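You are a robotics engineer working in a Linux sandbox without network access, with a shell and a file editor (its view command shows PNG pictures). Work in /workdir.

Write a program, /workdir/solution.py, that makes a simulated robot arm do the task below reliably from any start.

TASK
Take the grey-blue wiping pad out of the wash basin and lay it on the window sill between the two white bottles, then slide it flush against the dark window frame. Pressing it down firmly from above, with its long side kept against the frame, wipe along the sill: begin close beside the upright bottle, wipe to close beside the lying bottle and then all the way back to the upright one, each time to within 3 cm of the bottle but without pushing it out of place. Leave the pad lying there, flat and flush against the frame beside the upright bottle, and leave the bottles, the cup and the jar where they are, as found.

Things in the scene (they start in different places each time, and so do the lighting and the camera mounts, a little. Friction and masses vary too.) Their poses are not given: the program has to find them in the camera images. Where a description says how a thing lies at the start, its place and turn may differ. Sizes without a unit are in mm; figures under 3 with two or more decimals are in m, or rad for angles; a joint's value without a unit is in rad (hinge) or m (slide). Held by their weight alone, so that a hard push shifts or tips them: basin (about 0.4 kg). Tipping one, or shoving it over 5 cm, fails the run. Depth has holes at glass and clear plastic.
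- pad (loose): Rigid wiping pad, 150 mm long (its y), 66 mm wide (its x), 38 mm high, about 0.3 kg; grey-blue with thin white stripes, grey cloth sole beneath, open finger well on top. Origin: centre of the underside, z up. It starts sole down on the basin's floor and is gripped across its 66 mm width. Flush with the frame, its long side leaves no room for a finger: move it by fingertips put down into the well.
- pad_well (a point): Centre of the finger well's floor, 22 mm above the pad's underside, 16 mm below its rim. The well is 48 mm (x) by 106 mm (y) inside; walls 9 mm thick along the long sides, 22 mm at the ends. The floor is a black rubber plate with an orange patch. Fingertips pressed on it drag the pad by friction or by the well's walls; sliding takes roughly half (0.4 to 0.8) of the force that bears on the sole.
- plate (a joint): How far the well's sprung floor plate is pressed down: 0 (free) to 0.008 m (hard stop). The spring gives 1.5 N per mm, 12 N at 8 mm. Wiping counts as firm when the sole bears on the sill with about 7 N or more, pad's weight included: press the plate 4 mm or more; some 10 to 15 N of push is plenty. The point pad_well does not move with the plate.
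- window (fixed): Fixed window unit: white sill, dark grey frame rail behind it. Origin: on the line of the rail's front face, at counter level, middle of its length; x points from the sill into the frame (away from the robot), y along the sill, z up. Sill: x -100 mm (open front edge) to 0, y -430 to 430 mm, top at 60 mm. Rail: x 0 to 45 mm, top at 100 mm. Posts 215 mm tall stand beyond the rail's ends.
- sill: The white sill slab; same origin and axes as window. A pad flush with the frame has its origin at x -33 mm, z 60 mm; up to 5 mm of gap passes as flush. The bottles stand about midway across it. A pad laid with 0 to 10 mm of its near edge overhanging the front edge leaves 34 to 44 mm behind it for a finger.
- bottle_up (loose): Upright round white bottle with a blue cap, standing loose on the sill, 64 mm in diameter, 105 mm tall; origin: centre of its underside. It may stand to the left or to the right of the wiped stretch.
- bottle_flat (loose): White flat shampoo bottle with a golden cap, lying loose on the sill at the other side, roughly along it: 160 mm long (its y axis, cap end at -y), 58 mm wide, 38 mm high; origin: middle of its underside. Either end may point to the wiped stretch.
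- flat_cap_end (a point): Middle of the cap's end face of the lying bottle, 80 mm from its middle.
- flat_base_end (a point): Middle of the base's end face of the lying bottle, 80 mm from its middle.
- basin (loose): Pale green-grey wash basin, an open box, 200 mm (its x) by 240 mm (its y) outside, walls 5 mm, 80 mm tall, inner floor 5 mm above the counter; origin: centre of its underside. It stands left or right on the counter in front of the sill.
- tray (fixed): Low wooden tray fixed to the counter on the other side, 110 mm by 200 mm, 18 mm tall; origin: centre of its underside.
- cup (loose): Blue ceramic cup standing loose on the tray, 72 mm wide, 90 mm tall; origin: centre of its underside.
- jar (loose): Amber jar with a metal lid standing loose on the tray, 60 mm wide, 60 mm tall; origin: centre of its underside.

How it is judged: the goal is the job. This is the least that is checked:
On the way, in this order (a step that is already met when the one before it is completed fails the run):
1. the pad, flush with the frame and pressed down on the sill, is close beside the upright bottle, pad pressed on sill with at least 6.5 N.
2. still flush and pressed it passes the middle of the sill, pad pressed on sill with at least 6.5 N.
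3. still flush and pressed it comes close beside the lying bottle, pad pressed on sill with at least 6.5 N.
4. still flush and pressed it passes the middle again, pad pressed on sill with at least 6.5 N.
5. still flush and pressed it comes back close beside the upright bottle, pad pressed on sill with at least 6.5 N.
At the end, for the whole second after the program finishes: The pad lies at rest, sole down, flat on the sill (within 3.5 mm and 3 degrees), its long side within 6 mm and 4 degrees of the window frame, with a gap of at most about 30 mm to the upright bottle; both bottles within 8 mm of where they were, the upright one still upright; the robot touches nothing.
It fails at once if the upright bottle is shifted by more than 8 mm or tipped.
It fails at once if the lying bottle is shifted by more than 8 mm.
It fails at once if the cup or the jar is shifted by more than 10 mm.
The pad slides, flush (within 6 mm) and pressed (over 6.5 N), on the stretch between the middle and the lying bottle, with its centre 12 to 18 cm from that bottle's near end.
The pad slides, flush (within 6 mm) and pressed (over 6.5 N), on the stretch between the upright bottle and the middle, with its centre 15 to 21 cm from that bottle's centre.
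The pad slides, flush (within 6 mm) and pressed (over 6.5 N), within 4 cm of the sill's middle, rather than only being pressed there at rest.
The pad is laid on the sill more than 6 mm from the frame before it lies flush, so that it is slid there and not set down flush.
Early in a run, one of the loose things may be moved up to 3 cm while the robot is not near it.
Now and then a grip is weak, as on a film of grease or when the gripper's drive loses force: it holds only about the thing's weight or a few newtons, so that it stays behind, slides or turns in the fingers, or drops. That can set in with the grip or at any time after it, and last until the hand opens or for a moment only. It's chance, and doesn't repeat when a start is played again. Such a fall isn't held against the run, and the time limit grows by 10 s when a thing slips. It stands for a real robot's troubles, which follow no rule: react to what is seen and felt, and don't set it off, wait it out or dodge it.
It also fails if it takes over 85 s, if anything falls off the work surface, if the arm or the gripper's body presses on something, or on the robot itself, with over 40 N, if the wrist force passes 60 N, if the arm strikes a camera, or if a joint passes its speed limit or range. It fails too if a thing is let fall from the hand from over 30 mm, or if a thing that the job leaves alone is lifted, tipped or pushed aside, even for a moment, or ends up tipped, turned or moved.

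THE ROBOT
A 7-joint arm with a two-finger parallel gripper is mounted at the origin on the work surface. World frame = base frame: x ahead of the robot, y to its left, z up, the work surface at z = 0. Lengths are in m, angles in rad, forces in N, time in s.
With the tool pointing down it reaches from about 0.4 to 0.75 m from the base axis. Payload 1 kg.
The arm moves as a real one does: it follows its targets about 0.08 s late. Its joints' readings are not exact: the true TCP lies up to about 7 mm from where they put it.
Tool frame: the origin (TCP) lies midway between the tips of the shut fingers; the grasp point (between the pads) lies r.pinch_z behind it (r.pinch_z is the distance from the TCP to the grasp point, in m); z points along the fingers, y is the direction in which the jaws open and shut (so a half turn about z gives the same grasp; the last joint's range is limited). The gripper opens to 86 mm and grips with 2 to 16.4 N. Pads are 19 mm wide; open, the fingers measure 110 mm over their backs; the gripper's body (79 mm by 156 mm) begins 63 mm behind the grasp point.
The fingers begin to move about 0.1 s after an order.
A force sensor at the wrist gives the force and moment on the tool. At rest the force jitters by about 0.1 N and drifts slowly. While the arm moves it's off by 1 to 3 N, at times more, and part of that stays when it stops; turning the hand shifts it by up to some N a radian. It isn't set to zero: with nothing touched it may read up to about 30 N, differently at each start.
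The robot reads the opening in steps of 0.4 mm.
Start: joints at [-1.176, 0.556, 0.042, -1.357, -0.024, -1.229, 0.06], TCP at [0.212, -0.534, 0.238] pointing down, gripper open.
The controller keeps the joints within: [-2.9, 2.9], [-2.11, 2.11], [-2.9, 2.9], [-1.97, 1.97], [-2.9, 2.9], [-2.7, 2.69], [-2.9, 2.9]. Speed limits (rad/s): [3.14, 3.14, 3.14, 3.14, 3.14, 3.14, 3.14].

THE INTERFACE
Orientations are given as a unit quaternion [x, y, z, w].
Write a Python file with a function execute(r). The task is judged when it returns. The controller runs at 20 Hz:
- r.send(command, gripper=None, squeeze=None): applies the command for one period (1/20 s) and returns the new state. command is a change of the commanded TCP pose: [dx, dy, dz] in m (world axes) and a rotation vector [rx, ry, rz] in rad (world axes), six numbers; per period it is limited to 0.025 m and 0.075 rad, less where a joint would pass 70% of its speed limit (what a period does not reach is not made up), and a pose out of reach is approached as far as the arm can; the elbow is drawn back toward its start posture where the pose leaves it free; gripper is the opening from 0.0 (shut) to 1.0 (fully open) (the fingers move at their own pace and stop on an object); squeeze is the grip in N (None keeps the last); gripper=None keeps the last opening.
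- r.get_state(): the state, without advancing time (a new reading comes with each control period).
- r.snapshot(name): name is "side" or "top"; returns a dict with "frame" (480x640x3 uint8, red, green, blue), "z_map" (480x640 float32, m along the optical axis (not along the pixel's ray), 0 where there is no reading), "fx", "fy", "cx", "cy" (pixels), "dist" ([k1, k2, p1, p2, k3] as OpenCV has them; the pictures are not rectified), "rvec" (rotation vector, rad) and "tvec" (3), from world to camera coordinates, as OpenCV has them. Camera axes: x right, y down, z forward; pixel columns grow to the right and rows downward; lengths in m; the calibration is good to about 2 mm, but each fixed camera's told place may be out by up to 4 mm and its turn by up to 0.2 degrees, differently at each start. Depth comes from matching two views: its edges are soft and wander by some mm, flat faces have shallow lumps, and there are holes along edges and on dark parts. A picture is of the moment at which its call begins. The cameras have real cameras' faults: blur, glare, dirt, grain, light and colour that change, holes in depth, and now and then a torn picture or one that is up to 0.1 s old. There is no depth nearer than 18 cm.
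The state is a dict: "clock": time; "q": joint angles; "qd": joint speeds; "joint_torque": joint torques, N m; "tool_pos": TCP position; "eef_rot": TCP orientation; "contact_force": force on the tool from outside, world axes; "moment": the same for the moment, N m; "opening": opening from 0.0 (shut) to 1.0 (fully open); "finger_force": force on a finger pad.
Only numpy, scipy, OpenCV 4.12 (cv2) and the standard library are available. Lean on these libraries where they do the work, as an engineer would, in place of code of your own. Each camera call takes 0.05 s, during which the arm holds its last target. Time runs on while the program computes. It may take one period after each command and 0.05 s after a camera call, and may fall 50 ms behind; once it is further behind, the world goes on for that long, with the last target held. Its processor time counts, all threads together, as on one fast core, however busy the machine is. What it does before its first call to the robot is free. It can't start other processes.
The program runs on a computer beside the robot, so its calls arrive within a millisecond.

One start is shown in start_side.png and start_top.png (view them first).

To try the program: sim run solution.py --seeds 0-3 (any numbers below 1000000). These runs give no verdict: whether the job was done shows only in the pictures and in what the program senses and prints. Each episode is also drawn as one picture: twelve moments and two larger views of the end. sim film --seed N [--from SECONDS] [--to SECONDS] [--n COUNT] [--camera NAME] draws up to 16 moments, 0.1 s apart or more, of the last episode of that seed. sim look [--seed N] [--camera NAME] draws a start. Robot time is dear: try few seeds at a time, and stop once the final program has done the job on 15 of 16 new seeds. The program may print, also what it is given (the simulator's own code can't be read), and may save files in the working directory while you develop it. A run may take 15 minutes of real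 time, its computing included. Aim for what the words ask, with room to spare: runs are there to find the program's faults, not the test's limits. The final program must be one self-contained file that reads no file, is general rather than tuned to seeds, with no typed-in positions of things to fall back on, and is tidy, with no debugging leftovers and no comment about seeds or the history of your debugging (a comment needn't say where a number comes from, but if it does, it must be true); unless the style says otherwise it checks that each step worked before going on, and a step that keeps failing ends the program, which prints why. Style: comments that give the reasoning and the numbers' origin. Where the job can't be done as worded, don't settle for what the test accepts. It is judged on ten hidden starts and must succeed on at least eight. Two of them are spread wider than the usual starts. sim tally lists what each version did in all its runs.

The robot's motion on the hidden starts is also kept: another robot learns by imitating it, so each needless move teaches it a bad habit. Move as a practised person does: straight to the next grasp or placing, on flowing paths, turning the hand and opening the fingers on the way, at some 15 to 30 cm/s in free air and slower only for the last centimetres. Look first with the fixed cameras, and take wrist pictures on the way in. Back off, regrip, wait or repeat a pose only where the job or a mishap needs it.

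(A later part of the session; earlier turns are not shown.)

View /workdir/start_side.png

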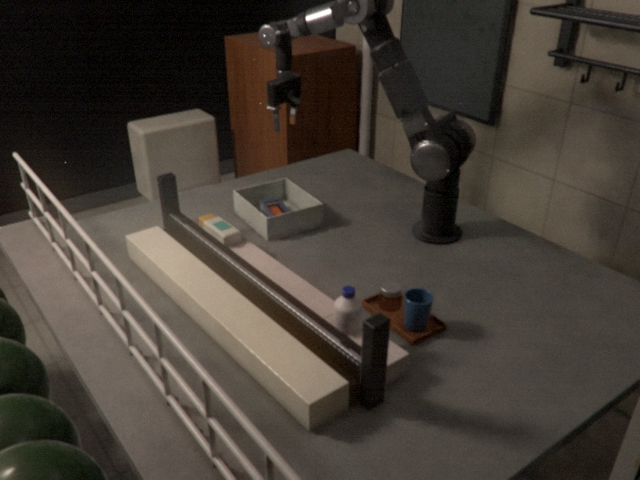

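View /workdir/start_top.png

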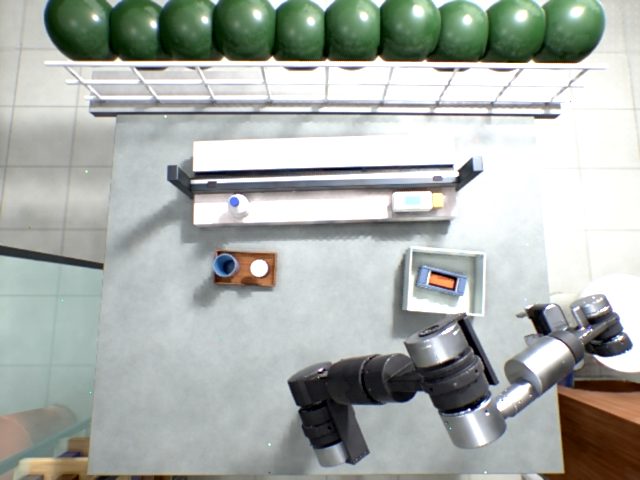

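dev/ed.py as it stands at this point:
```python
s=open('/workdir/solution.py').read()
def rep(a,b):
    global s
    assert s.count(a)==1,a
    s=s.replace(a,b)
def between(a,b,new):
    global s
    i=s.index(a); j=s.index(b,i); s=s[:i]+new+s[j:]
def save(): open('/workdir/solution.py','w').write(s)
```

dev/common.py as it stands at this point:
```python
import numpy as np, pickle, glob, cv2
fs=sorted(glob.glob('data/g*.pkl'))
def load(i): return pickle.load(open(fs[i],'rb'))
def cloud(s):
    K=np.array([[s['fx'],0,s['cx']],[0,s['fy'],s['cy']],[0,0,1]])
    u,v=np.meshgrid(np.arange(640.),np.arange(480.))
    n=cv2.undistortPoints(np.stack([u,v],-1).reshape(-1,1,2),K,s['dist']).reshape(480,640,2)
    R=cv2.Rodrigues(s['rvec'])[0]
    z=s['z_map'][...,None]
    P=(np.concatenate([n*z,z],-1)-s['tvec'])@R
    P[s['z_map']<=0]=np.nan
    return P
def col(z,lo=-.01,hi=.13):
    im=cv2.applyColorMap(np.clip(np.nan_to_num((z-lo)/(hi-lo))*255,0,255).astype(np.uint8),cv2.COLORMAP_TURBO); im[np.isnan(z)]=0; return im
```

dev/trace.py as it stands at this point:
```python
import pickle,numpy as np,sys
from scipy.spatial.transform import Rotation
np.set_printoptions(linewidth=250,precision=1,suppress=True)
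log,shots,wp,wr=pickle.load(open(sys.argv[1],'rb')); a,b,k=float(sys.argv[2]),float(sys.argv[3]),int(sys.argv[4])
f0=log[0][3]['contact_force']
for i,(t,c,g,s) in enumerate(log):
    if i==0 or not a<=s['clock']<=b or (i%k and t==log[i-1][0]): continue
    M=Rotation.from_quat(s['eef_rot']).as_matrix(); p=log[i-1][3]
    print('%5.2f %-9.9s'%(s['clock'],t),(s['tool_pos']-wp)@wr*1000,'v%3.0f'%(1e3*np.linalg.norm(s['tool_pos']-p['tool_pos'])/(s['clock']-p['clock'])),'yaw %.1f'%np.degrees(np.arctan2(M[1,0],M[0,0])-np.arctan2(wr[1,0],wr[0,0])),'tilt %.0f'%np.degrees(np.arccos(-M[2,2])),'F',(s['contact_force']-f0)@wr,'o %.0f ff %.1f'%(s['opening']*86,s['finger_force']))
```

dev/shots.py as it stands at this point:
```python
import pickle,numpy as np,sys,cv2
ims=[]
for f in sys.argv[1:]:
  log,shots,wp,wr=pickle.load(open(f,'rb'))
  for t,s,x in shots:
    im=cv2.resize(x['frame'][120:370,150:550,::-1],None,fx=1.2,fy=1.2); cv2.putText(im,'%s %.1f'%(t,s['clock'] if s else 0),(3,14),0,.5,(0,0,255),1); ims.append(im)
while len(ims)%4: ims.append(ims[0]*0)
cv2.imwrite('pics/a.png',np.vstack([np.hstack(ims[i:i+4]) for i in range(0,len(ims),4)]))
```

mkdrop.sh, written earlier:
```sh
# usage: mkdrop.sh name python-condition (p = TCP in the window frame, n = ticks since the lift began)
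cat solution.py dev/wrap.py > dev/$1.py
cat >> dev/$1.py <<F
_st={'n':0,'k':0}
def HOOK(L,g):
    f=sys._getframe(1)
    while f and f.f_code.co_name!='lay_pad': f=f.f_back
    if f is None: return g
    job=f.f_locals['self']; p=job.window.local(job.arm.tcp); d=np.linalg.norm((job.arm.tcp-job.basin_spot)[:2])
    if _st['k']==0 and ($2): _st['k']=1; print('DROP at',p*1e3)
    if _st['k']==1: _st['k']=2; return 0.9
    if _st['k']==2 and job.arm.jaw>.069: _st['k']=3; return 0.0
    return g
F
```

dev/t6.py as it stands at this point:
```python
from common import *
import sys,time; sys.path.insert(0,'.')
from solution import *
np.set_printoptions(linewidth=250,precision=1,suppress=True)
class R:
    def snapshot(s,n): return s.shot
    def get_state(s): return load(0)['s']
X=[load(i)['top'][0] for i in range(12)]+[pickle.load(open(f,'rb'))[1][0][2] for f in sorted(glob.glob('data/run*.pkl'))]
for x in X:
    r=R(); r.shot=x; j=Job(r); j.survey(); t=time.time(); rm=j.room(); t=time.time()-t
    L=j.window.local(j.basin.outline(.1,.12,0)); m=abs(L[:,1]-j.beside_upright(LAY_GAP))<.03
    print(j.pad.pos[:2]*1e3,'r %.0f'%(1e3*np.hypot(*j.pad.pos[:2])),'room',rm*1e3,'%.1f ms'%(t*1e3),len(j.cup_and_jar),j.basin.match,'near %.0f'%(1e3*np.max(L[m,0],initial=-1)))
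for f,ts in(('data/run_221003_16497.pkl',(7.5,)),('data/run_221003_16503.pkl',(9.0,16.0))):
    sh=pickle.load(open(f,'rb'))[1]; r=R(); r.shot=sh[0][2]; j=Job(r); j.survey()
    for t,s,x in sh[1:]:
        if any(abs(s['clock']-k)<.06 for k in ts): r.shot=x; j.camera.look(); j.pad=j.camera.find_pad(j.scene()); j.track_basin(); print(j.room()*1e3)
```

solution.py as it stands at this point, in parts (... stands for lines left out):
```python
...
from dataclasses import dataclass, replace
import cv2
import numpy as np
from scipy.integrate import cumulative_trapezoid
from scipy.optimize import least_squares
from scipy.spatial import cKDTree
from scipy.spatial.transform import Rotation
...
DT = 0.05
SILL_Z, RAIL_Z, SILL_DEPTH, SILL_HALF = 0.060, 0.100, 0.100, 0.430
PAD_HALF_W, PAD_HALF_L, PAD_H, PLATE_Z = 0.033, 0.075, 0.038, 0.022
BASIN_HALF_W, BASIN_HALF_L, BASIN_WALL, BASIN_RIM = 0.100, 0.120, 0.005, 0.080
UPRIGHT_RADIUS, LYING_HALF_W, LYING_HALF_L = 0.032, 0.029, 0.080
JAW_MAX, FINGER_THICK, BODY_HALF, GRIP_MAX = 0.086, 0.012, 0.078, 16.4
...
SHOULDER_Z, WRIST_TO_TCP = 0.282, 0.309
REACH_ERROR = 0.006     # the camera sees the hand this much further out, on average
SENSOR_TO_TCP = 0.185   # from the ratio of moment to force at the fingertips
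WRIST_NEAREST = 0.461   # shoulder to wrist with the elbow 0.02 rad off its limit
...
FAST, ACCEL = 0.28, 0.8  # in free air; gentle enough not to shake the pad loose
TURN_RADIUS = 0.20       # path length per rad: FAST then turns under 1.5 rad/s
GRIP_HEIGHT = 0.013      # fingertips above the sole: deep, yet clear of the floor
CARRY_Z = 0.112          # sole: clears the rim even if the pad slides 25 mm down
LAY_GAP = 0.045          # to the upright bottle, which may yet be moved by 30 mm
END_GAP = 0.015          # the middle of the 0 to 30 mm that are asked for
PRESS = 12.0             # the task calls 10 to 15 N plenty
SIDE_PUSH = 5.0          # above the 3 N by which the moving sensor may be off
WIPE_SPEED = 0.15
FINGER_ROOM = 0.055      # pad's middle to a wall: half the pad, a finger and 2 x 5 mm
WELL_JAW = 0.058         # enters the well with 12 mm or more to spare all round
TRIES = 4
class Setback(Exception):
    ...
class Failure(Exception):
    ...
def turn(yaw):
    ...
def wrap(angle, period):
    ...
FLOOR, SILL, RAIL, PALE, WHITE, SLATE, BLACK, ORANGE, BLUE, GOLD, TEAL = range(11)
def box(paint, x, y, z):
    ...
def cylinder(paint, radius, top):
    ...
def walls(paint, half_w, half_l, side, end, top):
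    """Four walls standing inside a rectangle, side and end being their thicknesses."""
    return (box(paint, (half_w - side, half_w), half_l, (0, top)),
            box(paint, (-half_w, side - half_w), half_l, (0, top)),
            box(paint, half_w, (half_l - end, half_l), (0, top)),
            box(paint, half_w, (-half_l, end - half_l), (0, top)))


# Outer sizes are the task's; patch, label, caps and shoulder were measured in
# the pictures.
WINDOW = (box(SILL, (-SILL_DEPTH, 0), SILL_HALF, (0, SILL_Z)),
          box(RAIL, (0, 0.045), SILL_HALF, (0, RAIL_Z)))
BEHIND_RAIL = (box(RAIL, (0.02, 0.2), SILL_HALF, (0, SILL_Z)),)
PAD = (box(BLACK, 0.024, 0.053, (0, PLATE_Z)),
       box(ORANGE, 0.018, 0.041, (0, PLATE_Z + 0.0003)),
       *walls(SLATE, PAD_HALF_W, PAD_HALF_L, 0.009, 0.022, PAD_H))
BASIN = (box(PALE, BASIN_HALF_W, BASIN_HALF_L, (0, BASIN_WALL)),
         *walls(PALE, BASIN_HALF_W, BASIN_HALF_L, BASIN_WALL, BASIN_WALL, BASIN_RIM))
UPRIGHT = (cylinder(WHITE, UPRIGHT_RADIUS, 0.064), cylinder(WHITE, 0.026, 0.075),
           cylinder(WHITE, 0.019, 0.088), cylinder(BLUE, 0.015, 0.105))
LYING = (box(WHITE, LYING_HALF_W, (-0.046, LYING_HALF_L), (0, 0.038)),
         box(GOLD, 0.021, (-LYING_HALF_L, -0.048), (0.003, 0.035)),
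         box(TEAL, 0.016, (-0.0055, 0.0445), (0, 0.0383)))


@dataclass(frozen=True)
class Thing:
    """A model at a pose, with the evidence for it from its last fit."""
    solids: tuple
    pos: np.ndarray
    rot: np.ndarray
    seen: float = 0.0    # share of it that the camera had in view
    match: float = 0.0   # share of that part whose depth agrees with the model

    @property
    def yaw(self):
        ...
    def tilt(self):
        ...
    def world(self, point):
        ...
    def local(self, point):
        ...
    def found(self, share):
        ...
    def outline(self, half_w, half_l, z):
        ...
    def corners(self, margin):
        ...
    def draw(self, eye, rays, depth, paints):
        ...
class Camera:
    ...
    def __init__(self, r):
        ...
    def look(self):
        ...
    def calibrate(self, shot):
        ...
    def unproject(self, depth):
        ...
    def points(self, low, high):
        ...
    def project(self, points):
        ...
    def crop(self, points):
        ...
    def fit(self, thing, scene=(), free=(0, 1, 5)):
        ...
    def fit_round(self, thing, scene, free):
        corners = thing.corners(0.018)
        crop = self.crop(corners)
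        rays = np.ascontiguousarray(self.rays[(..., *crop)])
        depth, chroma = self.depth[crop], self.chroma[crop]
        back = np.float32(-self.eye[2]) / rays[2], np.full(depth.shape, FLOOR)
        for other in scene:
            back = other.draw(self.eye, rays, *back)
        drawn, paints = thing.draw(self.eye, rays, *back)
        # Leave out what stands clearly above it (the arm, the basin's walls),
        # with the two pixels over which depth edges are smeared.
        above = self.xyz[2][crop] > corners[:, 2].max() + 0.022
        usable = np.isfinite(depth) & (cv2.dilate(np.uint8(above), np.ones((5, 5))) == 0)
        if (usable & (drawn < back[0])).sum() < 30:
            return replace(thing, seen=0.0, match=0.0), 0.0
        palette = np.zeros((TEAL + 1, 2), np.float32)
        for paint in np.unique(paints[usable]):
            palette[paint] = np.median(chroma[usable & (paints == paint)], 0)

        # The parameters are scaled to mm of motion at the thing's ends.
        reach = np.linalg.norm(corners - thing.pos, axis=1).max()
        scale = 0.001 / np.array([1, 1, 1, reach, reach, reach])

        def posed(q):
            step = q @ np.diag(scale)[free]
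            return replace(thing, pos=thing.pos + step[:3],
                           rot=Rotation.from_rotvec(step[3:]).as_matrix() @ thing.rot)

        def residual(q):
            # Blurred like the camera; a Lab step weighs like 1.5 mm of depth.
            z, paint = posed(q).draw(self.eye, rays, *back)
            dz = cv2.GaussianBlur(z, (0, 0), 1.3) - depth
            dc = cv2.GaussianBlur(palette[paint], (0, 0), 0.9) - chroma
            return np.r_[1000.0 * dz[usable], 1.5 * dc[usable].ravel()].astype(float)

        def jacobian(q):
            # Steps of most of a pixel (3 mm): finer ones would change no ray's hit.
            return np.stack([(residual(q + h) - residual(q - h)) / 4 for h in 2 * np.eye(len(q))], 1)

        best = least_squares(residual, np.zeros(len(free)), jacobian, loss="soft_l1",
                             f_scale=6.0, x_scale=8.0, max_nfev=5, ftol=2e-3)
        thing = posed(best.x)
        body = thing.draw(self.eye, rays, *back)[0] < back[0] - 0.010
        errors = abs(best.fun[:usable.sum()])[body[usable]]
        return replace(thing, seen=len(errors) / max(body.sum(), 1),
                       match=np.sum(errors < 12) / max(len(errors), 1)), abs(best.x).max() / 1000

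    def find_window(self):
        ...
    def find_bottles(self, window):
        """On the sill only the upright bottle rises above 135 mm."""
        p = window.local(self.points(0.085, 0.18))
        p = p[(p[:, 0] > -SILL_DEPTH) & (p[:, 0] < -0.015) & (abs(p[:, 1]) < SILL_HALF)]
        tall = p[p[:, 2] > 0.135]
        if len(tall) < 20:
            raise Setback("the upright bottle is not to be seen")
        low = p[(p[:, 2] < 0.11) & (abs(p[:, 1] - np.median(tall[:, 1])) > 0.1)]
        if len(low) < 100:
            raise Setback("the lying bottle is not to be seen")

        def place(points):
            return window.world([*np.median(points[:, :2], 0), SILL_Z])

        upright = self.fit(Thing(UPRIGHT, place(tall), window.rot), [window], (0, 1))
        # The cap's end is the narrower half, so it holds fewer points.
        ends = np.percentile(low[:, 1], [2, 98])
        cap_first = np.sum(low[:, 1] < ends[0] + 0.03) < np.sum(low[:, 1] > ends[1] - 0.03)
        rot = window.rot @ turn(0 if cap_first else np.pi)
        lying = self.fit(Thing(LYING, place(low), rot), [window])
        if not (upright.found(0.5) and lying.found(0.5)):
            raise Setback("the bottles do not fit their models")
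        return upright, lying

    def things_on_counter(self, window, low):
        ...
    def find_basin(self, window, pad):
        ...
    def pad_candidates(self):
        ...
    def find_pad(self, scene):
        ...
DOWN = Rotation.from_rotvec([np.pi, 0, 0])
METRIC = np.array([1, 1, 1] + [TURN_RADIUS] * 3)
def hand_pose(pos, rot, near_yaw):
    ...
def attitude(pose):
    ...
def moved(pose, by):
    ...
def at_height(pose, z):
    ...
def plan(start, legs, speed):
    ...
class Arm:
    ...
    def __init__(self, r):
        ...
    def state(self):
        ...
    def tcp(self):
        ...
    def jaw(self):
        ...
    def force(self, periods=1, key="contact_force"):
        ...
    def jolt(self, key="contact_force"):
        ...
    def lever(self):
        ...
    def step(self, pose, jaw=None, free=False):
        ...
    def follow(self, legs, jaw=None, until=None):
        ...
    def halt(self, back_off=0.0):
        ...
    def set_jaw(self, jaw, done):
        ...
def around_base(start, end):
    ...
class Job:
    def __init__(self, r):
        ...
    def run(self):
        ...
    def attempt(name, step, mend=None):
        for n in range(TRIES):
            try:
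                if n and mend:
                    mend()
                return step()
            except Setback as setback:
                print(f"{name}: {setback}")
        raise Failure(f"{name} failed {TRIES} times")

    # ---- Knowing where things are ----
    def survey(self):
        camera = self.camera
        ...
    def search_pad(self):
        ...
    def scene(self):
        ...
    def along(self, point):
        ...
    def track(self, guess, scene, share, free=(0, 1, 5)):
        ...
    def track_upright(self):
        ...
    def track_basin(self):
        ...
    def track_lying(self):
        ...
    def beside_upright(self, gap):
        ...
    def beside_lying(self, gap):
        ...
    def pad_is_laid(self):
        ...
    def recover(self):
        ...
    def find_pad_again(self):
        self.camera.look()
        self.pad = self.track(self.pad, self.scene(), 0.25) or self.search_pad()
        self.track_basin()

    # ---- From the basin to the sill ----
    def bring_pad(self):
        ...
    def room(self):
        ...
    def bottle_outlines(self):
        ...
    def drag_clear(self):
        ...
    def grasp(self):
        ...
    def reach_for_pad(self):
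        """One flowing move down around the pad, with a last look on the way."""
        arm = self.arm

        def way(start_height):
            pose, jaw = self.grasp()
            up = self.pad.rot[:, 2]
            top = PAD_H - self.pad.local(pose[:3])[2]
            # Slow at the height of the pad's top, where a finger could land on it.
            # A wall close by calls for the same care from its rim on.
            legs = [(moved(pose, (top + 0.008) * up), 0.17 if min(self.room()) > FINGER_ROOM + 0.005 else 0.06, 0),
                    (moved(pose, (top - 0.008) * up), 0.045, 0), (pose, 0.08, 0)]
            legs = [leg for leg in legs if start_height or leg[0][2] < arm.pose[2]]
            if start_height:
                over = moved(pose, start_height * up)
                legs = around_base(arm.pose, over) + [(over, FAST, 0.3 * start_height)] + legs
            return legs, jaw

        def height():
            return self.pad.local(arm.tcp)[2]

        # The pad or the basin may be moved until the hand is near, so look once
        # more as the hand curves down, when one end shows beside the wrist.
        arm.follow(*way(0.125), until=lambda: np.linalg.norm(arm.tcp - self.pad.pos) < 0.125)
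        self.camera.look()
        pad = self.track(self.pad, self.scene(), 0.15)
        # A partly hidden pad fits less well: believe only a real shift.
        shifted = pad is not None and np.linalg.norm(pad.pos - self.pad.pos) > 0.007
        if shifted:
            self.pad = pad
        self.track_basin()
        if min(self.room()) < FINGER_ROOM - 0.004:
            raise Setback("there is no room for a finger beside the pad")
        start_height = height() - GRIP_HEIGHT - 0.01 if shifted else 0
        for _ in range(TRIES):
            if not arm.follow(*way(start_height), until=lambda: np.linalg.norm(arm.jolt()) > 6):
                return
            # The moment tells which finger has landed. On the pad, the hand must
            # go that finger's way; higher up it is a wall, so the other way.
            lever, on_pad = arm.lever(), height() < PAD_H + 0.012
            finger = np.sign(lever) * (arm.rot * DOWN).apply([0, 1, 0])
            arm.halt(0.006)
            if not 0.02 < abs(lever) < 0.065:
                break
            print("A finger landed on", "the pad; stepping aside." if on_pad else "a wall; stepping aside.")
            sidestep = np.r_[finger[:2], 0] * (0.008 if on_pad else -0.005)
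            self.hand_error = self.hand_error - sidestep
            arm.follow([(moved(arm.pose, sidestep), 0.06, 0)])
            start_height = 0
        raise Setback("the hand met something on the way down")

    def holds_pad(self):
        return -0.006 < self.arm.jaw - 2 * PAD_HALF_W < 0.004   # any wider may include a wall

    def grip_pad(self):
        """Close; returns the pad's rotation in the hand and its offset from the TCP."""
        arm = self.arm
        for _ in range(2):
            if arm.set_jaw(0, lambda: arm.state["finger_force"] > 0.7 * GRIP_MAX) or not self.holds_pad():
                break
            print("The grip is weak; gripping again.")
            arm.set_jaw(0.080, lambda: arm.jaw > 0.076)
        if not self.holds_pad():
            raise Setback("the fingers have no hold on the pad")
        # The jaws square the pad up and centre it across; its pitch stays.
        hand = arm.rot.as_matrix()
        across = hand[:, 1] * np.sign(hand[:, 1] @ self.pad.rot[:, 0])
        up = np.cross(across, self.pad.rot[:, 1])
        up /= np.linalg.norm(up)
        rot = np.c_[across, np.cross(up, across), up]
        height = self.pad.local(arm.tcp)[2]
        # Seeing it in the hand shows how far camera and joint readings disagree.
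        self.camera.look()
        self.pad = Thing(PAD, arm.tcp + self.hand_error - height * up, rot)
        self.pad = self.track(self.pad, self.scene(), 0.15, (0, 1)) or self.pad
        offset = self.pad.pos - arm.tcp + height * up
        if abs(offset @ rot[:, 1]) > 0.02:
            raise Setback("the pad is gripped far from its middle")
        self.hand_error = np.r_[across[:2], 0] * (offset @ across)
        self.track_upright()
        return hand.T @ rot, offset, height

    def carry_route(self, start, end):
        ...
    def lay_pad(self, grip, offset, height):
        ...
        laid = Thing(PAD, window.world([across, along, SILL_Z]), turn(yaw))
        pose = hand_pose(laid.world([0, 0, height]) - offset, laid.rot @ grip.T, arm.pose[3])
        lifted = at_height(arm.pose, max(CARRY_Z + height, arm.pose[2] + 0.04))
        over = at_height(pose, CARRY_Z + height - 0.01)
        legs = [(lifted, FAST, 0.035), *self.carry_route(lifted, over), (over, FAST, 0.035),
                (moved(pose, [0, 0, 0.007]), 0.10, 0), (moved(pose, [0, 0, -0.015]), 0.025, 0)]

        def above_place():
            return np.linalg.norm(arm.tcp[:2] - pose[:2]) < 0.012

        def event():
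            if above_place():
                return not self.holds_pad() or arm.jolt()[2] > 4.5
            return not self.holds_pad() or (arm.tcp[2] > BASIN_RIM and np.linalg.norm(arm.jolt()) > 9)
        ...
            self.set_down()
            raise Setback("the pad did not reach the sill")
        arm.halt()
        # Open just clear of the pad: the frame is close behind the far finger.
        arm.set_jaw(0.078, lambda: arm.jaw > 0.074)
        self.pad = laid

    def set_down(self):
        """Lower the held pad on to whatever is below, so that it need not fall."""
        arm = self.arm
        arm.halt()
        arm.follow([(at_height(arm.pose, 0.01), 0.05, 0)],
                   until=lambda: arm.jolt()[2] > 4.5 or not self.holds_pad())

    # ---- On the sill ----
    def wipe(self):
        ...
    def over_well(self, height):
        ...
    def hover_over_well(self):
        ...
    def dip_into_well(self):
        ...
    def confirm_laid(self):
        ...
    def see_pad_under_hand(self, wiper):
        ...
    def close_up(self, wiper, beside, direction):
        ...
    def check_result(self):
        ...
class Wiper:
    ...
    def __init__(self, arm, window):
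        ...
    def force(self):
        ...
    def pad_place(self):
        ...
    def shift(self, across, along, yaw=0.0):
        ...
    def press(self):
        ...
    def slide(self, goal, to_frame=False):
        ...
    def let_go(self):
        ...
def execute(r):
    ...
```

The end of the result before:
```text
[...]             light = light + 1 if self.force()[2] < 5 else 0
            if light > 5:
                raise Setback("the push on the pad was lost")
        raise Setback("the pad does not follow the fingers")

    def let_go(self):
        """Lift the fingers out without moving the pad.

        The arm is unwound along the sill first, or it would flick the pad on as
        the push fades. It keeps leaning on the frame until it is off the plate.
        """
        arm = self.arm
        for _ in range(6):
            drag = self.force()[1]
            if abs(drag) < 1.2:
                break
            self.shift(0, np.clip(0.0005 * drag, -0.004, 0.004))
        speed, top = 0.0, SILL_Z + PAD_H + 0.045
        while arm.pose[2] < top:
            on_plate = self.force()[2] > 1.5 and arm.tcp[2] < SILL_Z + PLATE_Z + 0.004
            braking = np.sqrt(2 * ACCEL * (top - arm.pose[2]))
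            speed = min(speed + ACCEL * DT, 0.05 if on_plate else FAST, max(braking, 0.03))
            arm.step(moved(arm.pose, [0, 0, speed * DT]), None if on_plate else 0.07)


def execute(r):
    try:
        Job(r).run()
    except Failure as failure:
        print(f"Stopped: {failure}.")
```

```bash
cd /workdir/dev; python3 - <<'E'
from ed import *
between("\n        def above_place","    def set_down",'''        looked = False

        def distance():
            return np.linalg.norm(arm.tcp[:2] - pose[:2])

        def event():
            nonlocal looked
            if not looked and distance() < 0.09:
                # The last chance to see the upright bottle before the arm hides it.
                self.camera.look()
                self.track_upright()
                looked = True
            if self.pad_lost():
                return True
            if distance() < 0.012:
                # A pad that has turned in the fingers touches early, with one
                # end; a firmer push turns it flat again.
                return arm.jolt()[2] > (4.5 if arm.tcp[2] < pose[2] + 0.008 else 9)
            return arm.tcp[2] > BASIN_RIM and np.linalg.norm(arm.jolt()) > 9

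        stopped = arm.follow(legs, until=event)
        if self.pad_lost():
            raise Setback("the pad slipped out of the fingers")
        if not stopped or distance() >= 0.012:
            self.set_down()
            raise Setback("the pad did not reach the sill")
        arm.halt()
        # Open just clear of the pad: the frame is close behind the far finger.
        if not arm.set_jaw(0.078, lambda: arm.jaw > 0.074):
            raise Setback("the fingers cannot open beside the pad")
        self.pad = laid

''')
rep("or not self.holds_pad())\n\n    # ---- On","or self.pad_lost())\n\n    # ---- On")
between("    def holds_pad","    def grip_pad",'''    def pad_lost(self):
        return self.arm.jaw < 2 * PAD_HALF_W - 0.007

''')
between("        for _ in range(2):\n            if arm.set_jaw(0","        # The jaws square",'''        for n in range(TRIES):
            if n:
                print("The grip is weak; gripping again.")
                arm.set_jaw(0.080, lambda: arm.jaw > 0.076)
            if arm.set_jaw(0, lambda: arm.state["finger_force"] > 0.7 * GRIP_MAX or self.pad_lost()):
                break
        else:
            raise Setback("the grip stays weak")
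        # Any wider, and the basin's wall may be between the fingers too.
        if self.pad_lost() or arm.jaw > 2 * PAD_HALF_W + 0.004:
            raise Setback("what the fingers hold is not the pad's width")
''')
rep('''        shifted = pad is not None and np.linalg.norm(pad.pos - self.pad.pos) > 0.007
''','''        shifted = pad is not None and (np.linalg.norm(pad.pos - self.pad.pos) > 0.007
                                       or abs(wrap(pad.yaw - self.pad.yaw, np.pi)) > 0.15)
''')
rep('''        self.track_basin()

    # ---- From''','''        self.track_basin()
        self.track_upright()

    # ---- From''')
between("        # The cap's end is the narrower","        if not (upright.found",'''        # Either end may be the cap.
        lying = min((self.fit(Thing(LYING, place(low), window.rot @ turn(yaw)), [window]) for yaw in (0, np.pi)),
                    key=lambda bottle: bottle.cost)
''')
rep('''agrees with the model
''','''agrees with the model
    cost: float = 0.0    # mean misfit in depth and colour around it
''')
rep('''        return replace(thing, seen=len(errors) / max(body.sum(), 1),
                       match=np.sum(errors < 12) / max(len(errors), 1)), abs(best.x).max() / 1000''','''        thing = replace(thing, seen=len(errors) / max(body.sum(), 1),
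                        match=np.sum(errors < 12) / max(len(errors), 1), cost=abs(best.fun).mean())
        return thing, abs(best.x).max() / 1000''')
save()
E
cd ..; cat > dev/t8.py <<'E'
from common import *
import sys,time; sys.path.insert(0,'.')
from solution import *
class R:
    def snapshot(s,n): return s.shot
X=[load(i)['top'][0] for i in range(12)]+[pickle.load(open(f,'rb'))[1][0][2] for f in sorted(glob.glob('data/run*.pkl'))]
for x in X:
    r=R(); r.shot=x; c=Camera(r); c.look(); w=c.find_window(); u,l=c.find_bottles(w); o=c.fit(replace(l,rot=l.rot@turn(np.pi)),[w])
    print('%4.0f %.2f/%.2f %.1f'%(np.degrees(l.yaw-w.yaw),l.cost,o.cost,1e3*np.linalg.norm(l.pos-o.pos)),end=' | ')
E
python3 dev/t8.py; sh dev/mkdrop.sh dropB "d>.04";sh dev/mkdrop.sh dropC "d>.16"; sh dev/mkdrop.sh dropD "d>.085"
(sim run dev/dropB.py --seeds 26 & sim run dev/dropC.py --seeds 23 & sim run dev/dropD.py --seeds 27-28 & wait)
```

```text
   1 3.18/5.49 1.3 |    4 3.58/6.38 4.4 |   -4 1.46/1.77 4.0 |   -2 3.06/5.66 2.3 |    2 3.34/6.20 1.9 |    0 3.66/6.06 1.8 |    3 3.38/5.86 2.8 |  182 3.43/6.42 2.5 | -178 3.44/6.52 2.4 |    1 3.44/3.76 1.6 |   -3 3.05/5.33 5.6 |   -0 3.12/6.34 0.6 |    2 3.38/6.07 0.4 |   -0 3.06/5.49 0.1 |    2 3.38/6.07 0.4 |   -2 2.86/5.50 1.9 | -174 3.40/6.14 5.3 |    0 3.60/6.37 2.2 | -174 3.40/6.14 5.3 |  -10 2.98/4.65 2.5 |   -4 4.35/6.85 1.4 |    0 3.60/6.37 2.2 | seed 23: ran (33.27 s, 0.37 s of it while the program computed)
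  peaks (forces smoothed over 0.04 s; joint_speed as a share of its limit): {'wrist_N': 22.58, 'joint_speed': 0.39}
  printed:
    DROP at [-181.1  -53.8  121.7]
    laying the pad on the sill: the pad slipped out of the fingers
    The pad lies against a wall; dragging it clear.
    Done: the pad lies -1 mm from the frame and 16 mm from the upright bottle.
    data/run_221264_24623.pkl t=29.9 pad0 [ 386.6 -214.6]
    2.4 pad [-254.6 -200.7] d[ 3.7 -0.6] 0.22/0.99 | 2.4 basin [-262.  -200.8] d[-0.5  0.4] 0.47/0.65 | 3.6 pad None | 3.6 up [-56.1 312.4] d[-0.8  1. ] 0.94/0.90 | 5.7 pad None | 7.7 basin [-261.  -201.1] d[ 1.1 -0.4] 0.41/0.73 | 7.7 up [-55.4 311.4] d[ 0.7 -1. ] 0.98/0.99 | 13.0 pad None | 14.9 basin [-261.5 -202.9] d[-0.7 -1.8] 0.37/0.74 | 14.9 up [-55.4 311.4] d[0. 0.] 0.96/0.97 | 16.7 pad [-179.3   21.9] d[-0.3 -0.5] 0.20/0.79 | 16.7 basin [-261.8 -199.1] d[-0.1  3.9] 0.87/0.82 | 18.1 pad [-180.8   21.6] d[-0.1 -0. ] 0.22/0.87 | 18.1 up [-55.5 310.9] d[-0.1 -0.5] 0.99/0.99 | 19.1 up [-55.5 310.9] d[0. 0.] 0.97/0.89 | 22.9 pad [-66.4 155.4] d[ 4.2 -4.3] 0.13/0.99 | 23.8 pad [-32.3 181.1] d[ 1.8 -3.9] 0.18/0.95 | 24.1 pad [-32.  189.4] d[0.6 0.5] 0.15/0.99 | 24.1 ly [ -51.8 -253.2] d[0.3 0. ] 0.99/0.86 | 26.5 pad None | 26.5 up [-54.7 311.7] d[0.9 0.7] 0.97/0.96 | 28.8 pad [-32.3 189.4] d[-0.8  0.9] 0.19/0.98 | 29.9 pad [-31.8 189.1] d[ 0.5 -0.3] 0.34/0.96
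    slide: press(2*ff) min 9.0 max 22.0 q4 min -1.939 q7 max 1.85
    CLEAR VIEW: frame gap -0.1 bottle gap 14.0 yaw 0.3 seen 1.00 match 1.00; up moved [-1.4 -1. ]; lying moved [0. 0.] 0.71
seed 27: ran (26.13 s, 0.68 s of it while the program computed)
  peaks (forces smoothed over 0.04 s; joint_speed as a share of its limit): {'wrist_N': 21.48, 'joint_speed': 0.4}
  printed:
    DROP at [-236.6 -323.3  120.5]
    laying the pad on the sill: the pad slipped out of the fingers
    Done: the pad lies -1 mm from the frame and 18 mm from the upright bottle.
    data/run_221265_24628.pkl t=22.6 pad0 [ 379.1 -321. ]
    1.9 pad [-269.3 -404.1] d[-0. -0.] 0.42/0.97 | 1.9 basin [-277.6 -397.5] d[-0.7 -0.1] 0.31/0.86 | 3.2 pad None | 3.2 up [-50.3 267.5] d[-0.9  0.2] 0.96/0.95 | 5.0 pad None | 7.3 basin [-276.7 -400.1] d[ 0.8 -2.6] 0.89/0.85 | 7.3 up [-50.  267.7] d[0.3 0.3] 0.97/0.97 | 8.7 pad None | 8.7 basin [-276.8 -400. ] d[-0.   0.2] 0.90/0.85 | 10.1 pad None | 10.1 up [-50.3 266.8] d[-0.4 -0.9] 0.97/0.93 | 11.8 up [-50.6 268.5] d[-0.2  1.7] 0.97/0.95 | 15.5 pad [-60.3 111.4] d[ 9.4 -4. ] 0.10/1.00 | 16.5 pad [-31.5 138.4] d[ 0.5 -3.9] 0.14/0.93 | 16.8 pad [-31.2 150.4] d[0.5 3.4] 0.15/0.96 | 16.8 ly [ -56.2 -292.9] d[0. 0.] 0.99/0.92 | 19.1 pad [ -29.5 -122.4] d[ 1.2 -0.1] 0.09/0.95 | 19.1 up [-50.1 268.1] d[ 0.4 -0.4] 0.95/0.96 | 21.5 pad [-31.4 142.5] d[-1.8 -2.9] 0.15/0.93 | 22.6 pad [-31.6 143.4] d[-0.2  0.9] 0.32/0.98
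    slide: press(2*ff) min 9.1 max 23.2 q4 min -1.917 q7 max 1.95
    CLEAR VIEW: frame gap -0.3 bottle gap 17.0 yaw 0.4 seen 1.00 match 1.00; up moved [-0.2 -0.2]; lying moved [0.1 0.4] 0.18
seed 28: ran (12.16 s, 0.31 s of it while the program computed)
  peaks (forces smoothed over 0.04 s; joint_speed as a share of its limit): {'wrist_N': 5.8, 'joint_speed': 0.28}
  printed:
    laying the pad on the sill: the pad slipped out of the fingers
    DROP at [-209.6 -248.1  123.1]
    laying the pad on the sill: the pad slipped out of the fingers
    Stopped the pad is nowhere to be seen lying with its well upward
    data/run_221265_24630.pkl t=10.1 pad0 [ 405.8 -342.7]
    1.8 pad [-266.4 -323.8] d[ 0.1 -0.1] 0.46/0.96 | 1.8 basin None | 3.2 pad None | 3.2 up [ -57.4 -296.7] d[0. 0.] 0.98/0.89 | 4.5 pad [-270.9 -325.2] d[-2.7 -2.7] 0.41/0.96 | 4.5 basin [-278.7 -316.1] d[0.3 2.6] 0.26/0.89 | 4.5 up [ -57.9 -297.3] d[-0.5 -0.6] 0.89/0.81 | 4.9 pad [-270.9 -326.1] d[-0.  -0.9] 0.38/0.97 | 4.9 basin None | 6.2 pad None | 6.2 up [ -57.6 -296.1] d[0.4 1.3] 0.93/0.86 | 8.0 pad None
    CLEAR VIEW: frame gap 241.2 bottle gap -139.2 yaw 24.1 seen 0.99 match 0.01; up moved [0. 0.]; lying moved [-0.3  0.1] 1.00
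seed 23 drawn, picture: /workdir/pics/film_25_23.png
1 run
seed 27 drawn, picture: /workdir/pics/film_27_27.png
seed 28 drawn, picture: /workdir/pics/film_27_28.png
2 run
seed 26: ran (35.15 s, 0.3 s of it while the program computed)
  peaks (forces smoothed over 0.04 s; joint_speed as a share of its limit): {'wrist_N': 24.22, 'joint_speed': 0.39}
  printed:
    DROP at [-254.   267.1  127.9]
    laying the pad on the sill: the pad slipped out of the fingers
    The pad lies against a wall; dragging it clear.
    Done: the pad lies -2 mm from the frame and 20 mm from the upright bottle.
    data/run_221265_24622.pkl t=31.8 pad0 [308.4 286.1]
    4.5 pad [-277.  316.] d[0. 0.] 0.43/0.91 | 4.5 basin [-278.   325.7] d[0.1 0. ] 0.44/0.87 | 5.8 pad [-279.7  315.2] d[-2.   0.9] 0.30/0.96 | 5.8 up [ -54.1 -293.8] d[ 1.6 -0.8] 0.96/0.94 | 7.3 pad None | 9.1 basin [-277.3  324.5] d[ 0.7 -1.1] 0.77/0.79 | 9.1 up [ -54.2 -293.8] d[-0.  -0.1] 0.90/0.93 | 13.3 pad None | 15.1 basin [-277.8  325.3] d[-0.6  0.7] 0.65/0.85 | 15.1 up [ -54.2 -293.6] d[-0.   0.2] 0.94/0.93 | 17.5 pad [-258.8  286.7] d[ 0.1 -0. ] 0.35/0.82 | 17.5 basin [-278.   324.8] d[-0.2 -0.4] 0.38/0.88 | 18.8 pad [-259.9  284.8] d[ 1.3 -0.9] 0.30/0.76 | 18.8 up [ -54.7 -294.6] d[-0.5 -1. ] 0.93/0.92 | 20.9 up [ -55.3 -293.4] d[-0.6  1.2] 0.90/0.86 | 24.7 pad None | 25.8 pad None | 25.8 ly [-53.3 299.2] d[-0.4 -0.8] 0.99/0.92 | 28.3 pad [-32.1 123.7] d[-0.5 -4.8] 0.10/0.89 | 28.3 up [ -55.3 -293.4] d[ 0. -0.] 0.94/0.91 | 30.8 pad None | 31.8 pad [ -31.  -166.6] d[-1.8  3.7] 0.12/0.84
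    slide: press(2*ff) min 8.4 max 21.8 q4 min -1.957 q7 max 1.82
    CLEAR VIEW: frame gap -0.7 bottle gap 20.3 yaw 1.0 seen 0.99 match 0.98; up moved [-0.  -0.1]; lying moved [-3.9 -4.5] 0.25
seed 26 drawn, picture: /workdir/pics/film_24_26.png
1 run
```

```bash
cd /workdir; python3 dev/trace.py data/run_221265_24630.pkl 1.6 4.3 1; python3 dev/shots.py data/run_221265_24630.pkl data/run_221265_24628.pkl
```

View /workdir/pics/a.png

```text
 1.61 reach_for [-293.8 -347.4  159.2] v272 yaw -58.8 tilt 1 F [-0.4  1.   0.7] o 86 ff 0.0
 1.66 reach_for [-285.4 -338.4  153.7] v270 yaw -58.4 tilt 1 F [0.2 0.  0.6] o 86 ff 0.0
 1.71 reach_for [-277.6 -330.4  146.7] v263 yaw -58.1 tilt 1 F [1.3 1.  0.7] o 86 ff 0.0
 1.76 reach_for [-272.2 -324.4  137.5] v244 yaw -57.8 tilt 1 F [ 0.8  1.2 -0.4] o 86 ff 0.0
 1.81 reach_for [-269.  -320.7  126.4] v242 yaw -57.6 tilt 1 F [0.4 1.  1. ] o 86 ff 0.0
 1.91 reach_for [-270.5 -315.5  106.1] v210 yaw -57.5 tilt 0 F [-0.8  0.9 -2.1] o 86 ff 0.0
 1.96 reach_for [-269.7 -318.2  102.9] v 86 yaw -57.6 tilt 0 F [-0.3  0.6  1.6] o 86 ff 0.0
 2.01 reach_for [-267.  -321.2   96.6] v150 yaw -57.7 tilt 1 F [ 1.1 -1.5  1.4] o 86 ff 0.0
 2.06 reach_for [-268.2 -320.2   86.8] v198 yaw -57.7 tilt 1 F [0.4 0.6 0.6] o 86 ff 0.0
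 2.11 reach_for [-269.6 -319.7   77.3] v191 yaw -57.7 tilt 0 F [-0.1  1.1  0.2] o 86 ff 0.0
 2.16 reach_for [-270.  -320.6   68.8] v173 yaw -57.7 tilt 1 F [-0.6 -0.2  0.7] o 86 ff 0.0
 2.21 reach_for [-270.7 -320.9   60.7] v162 yaw -57.7 tilt 0 F [-0.4 -0.9  0.2] o 86 ff 0.0
 2.26 reach_for [-271.4 -320.6   53.9] v136 yaw -57.7 tilt 0 F [-0.2  0.6  0.2] o 86 ff 0.0
 2.31 reach_for [-271.9 -320.5   49.3] v 94 yaw -57.6 tilt 0 F [ 0.1  0.5 -0.4] o 86 ff 0.0
 2.36 reach_for [-272.  -320.6   46.6] v 55 yaw -57.6 tilt 0 F [-0.3  0.6 -0.4] o 86 ff 0.0
 2.41 reach_for [-271.8 -321.    44.8] v 37 yaw -57.6 tilt 0 F [0.4 0.4 0. ] o 86 ff 0.0
 2.46 reach_for [-271.6 -321.3   42.9] v 38 yaw -57.6 tilt 0 F [0.6 0.1 0. ] o 86 ff 0.0
 2.51 reach_for [-271.7 -321.    40.6] v 46 yaw -57.7 tilt 0 F [ 0.  -0.  -0.1] o 86 ff 0.0
 2.56 reach_for [-272.  -320.7   38.2] v 51 yaw -57.7 tilt 0 F [-0.2 -0.1  0. ] o 86 ff 0.0
 2.61 reach_for [-272.2 -320.4   35.7] v 50 yaw -57.7 tilt 0 F [0.2 0.3 0.2] o 86 ff 0.0
 2.66 reach_for [-272.4 -320.2   33.3] v 48 yaw -57.7 tilt 0 F [-0.   0.5  0.6] o 86 ff 0.0
 2.71 reach_for [-272.2 -320.4   30.7] v 52 yaw -57.7 tilt 0 F [-0.3  0.4  0.7] o 86 ff 0.0
 2.76 reach_for [-271.9 -320.5   27.2] v 70 yaw -57.7 tilt 0 F [0.6 0.5 0.7] o 86 ff 0.0
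 2.81 reach_for [-272.  -320.2   22.9] v 86 yaw -57.7 tilt 0 F [0.5 0.3 0.4] o 86 ff 0.0
 2.86 reach_for [-272.6 -319.8   18.7] v 87 yaw -57.7 tilt 0 F [ 0.1  0.6 -0.5] o 86 ff 0.0
 2.91 reach_for [-273.2 -319.2   15.5] v 65 yaw -57.7 tilt 0 F [-0.2  0.2 -1. ] o 86 ff 0.0
 2.96 grip_pad  [-273.5 -319.    14.5] v 22 yaw -57.7 tilt 0 F [-0.5  0.5 -0.8] o 86 ff 0.0
 3.01 grip_pad  [-273.1 -319.5   15.2] v 19 yaw -57.7 tilt 0 F [-0.4  0.5  0.3] o 86 ff 0.0
 3.06 grip_pad  [-272.8 -319.7   15.4] v  9 yaw -57.7 tilt 0 F [0.1 0.1 0.2] o 82 ff 0.0
 3.11 grip_pad  [-273.3 -319.1   14.9] v 19 yaw -57.7 tilt 0 F [ 1.6  2.1 -1.3] o 75 ff 0.1
 3.16 grip_pad  [-272.9 -318.8   15.1] v  9 yaw -57.7 tilt 0 F [ 1.5  0.8 -2. ] o 66 ff 6.6
 3.21 grip_pad  [-273.3 -318.8   15.1] v  7 yaw -57.7 tilt 0 F [ 0.5  0.9 -1.9] o 66 ff 16.4
 3.31 lay_pad   [-273.5 -319.    15.1] v  4 yaw -57.7 tilt 0 F [ 0.2  0.5 -1.4] o 66 ff 16.4
 3.36 lay_pad   [-273.7 -319.    15.2] v  3 yaw -57.7 tilt 0 F [ 1.   0.  -0.7] o 66 ff 8.3
 3.41 lay_pad   [-274.4 -318.4   15.7] v 22 yaw -57.7 tilt 0 F [ 0.9 -0.  -1. ] o 66 ff 5.9
 3.46 lay_pad   [-275.6 -317.2   18.1] v 58 yaw -57.7 tilt 1 F [ 0.8  0.8 -2.5] o 66 ff 5.7
 3.51 lay_pad   [-275.8 -317.1   24.6] v130 yaw -57.7 tilt 1 F [ 0.8  1.7 -2. ] o 66 ff 5.7
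 3.56 lay_pad   [-275.  -318.4   34.3] v196 yaw -57.7 tilt 1 F [-0.1  0.5 -0.6] o 66 ff 5.7
 3.61 lay_pad   [-274.3 -319.6   45.6] v228 yaw -57.8 tilt 1 F [-0.3  1.6 -1. ] o 57 ff 0.0
 3.66 recover   [-272.7 -320.8   58. ] v251 yaw -57.7 tilt 0 F [-2.6  3.2  2.8] o 39 ff 0.0
 3.71 recover   [-266.1 -326.3   62.3] v192 yaw -57.6 tilt 1 F [ 0.6 -1.4  5.8] o 20 ff 0.0
 3.76 recover   [-267.  -324.6   53.7] v177 yaw -57.7 tilt 1 F [ 4.5 -1.5 -2.6] o 7 ff 0.0
 3.81 recover   [-276.2 -319.3   48.1] v240 yaw -57.9 tilt 0 F [-3.1  2.3 -2.5] o 11 ff 0.0
 3.86 recover   [-276.2 -319.6   48.9] v 17 yaw -57.8 tilt 0 F [-1.3  0.1 -0.5] o 19 ff 0.0
 3.91 recover   [-273.7 -320.3   50.1] v 57 yaw -57.7 tilt 0 F [ 2.2 -1.5 -0.3] o 27 ff 0.0
 3.96 recover   [-277.6 -316.5   51.7] v113 yaw -57.7 tilt 1 F [-1.2  0.4 -2.2] o 36 ff 0.0
 4.01 recover   [-279.9 -314.8   58. ] v139 yaw -57.7 tilt 1 F [-1.5  0.9 -1.8] o 45 ff 0.0
 4.06 recover   [-278.4 -316.4   68.8] v221 yaw -57.7 tilt 1 F [-0.1 -0.1 -0.5] o 54 ff 0.0
 4.11 recover   [-277.1 -317.4   81.7] v259 yaw -57.7 tilt 1 F [-0.  -0.4 -0.1] o 64 ff 0.0
 4.16 recover   [-276.3 -317.9   95.5] v277 yaw -57.7 tilt 1 F [0.  0.7 0.1] o 73 ff 0.0
 4.21 recover   [-275.1 -318.8  109.3] v277 yaw -57.7 tilt 0 F [-1.3  0.1 -0.1] o 81 ff 0.0
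 4.26 recover   [-274.  -319.6  120.8] v234 yaw -57.7 tilt 0 F [-0.9  0.8  1.1] o 84 ff 0.0
```

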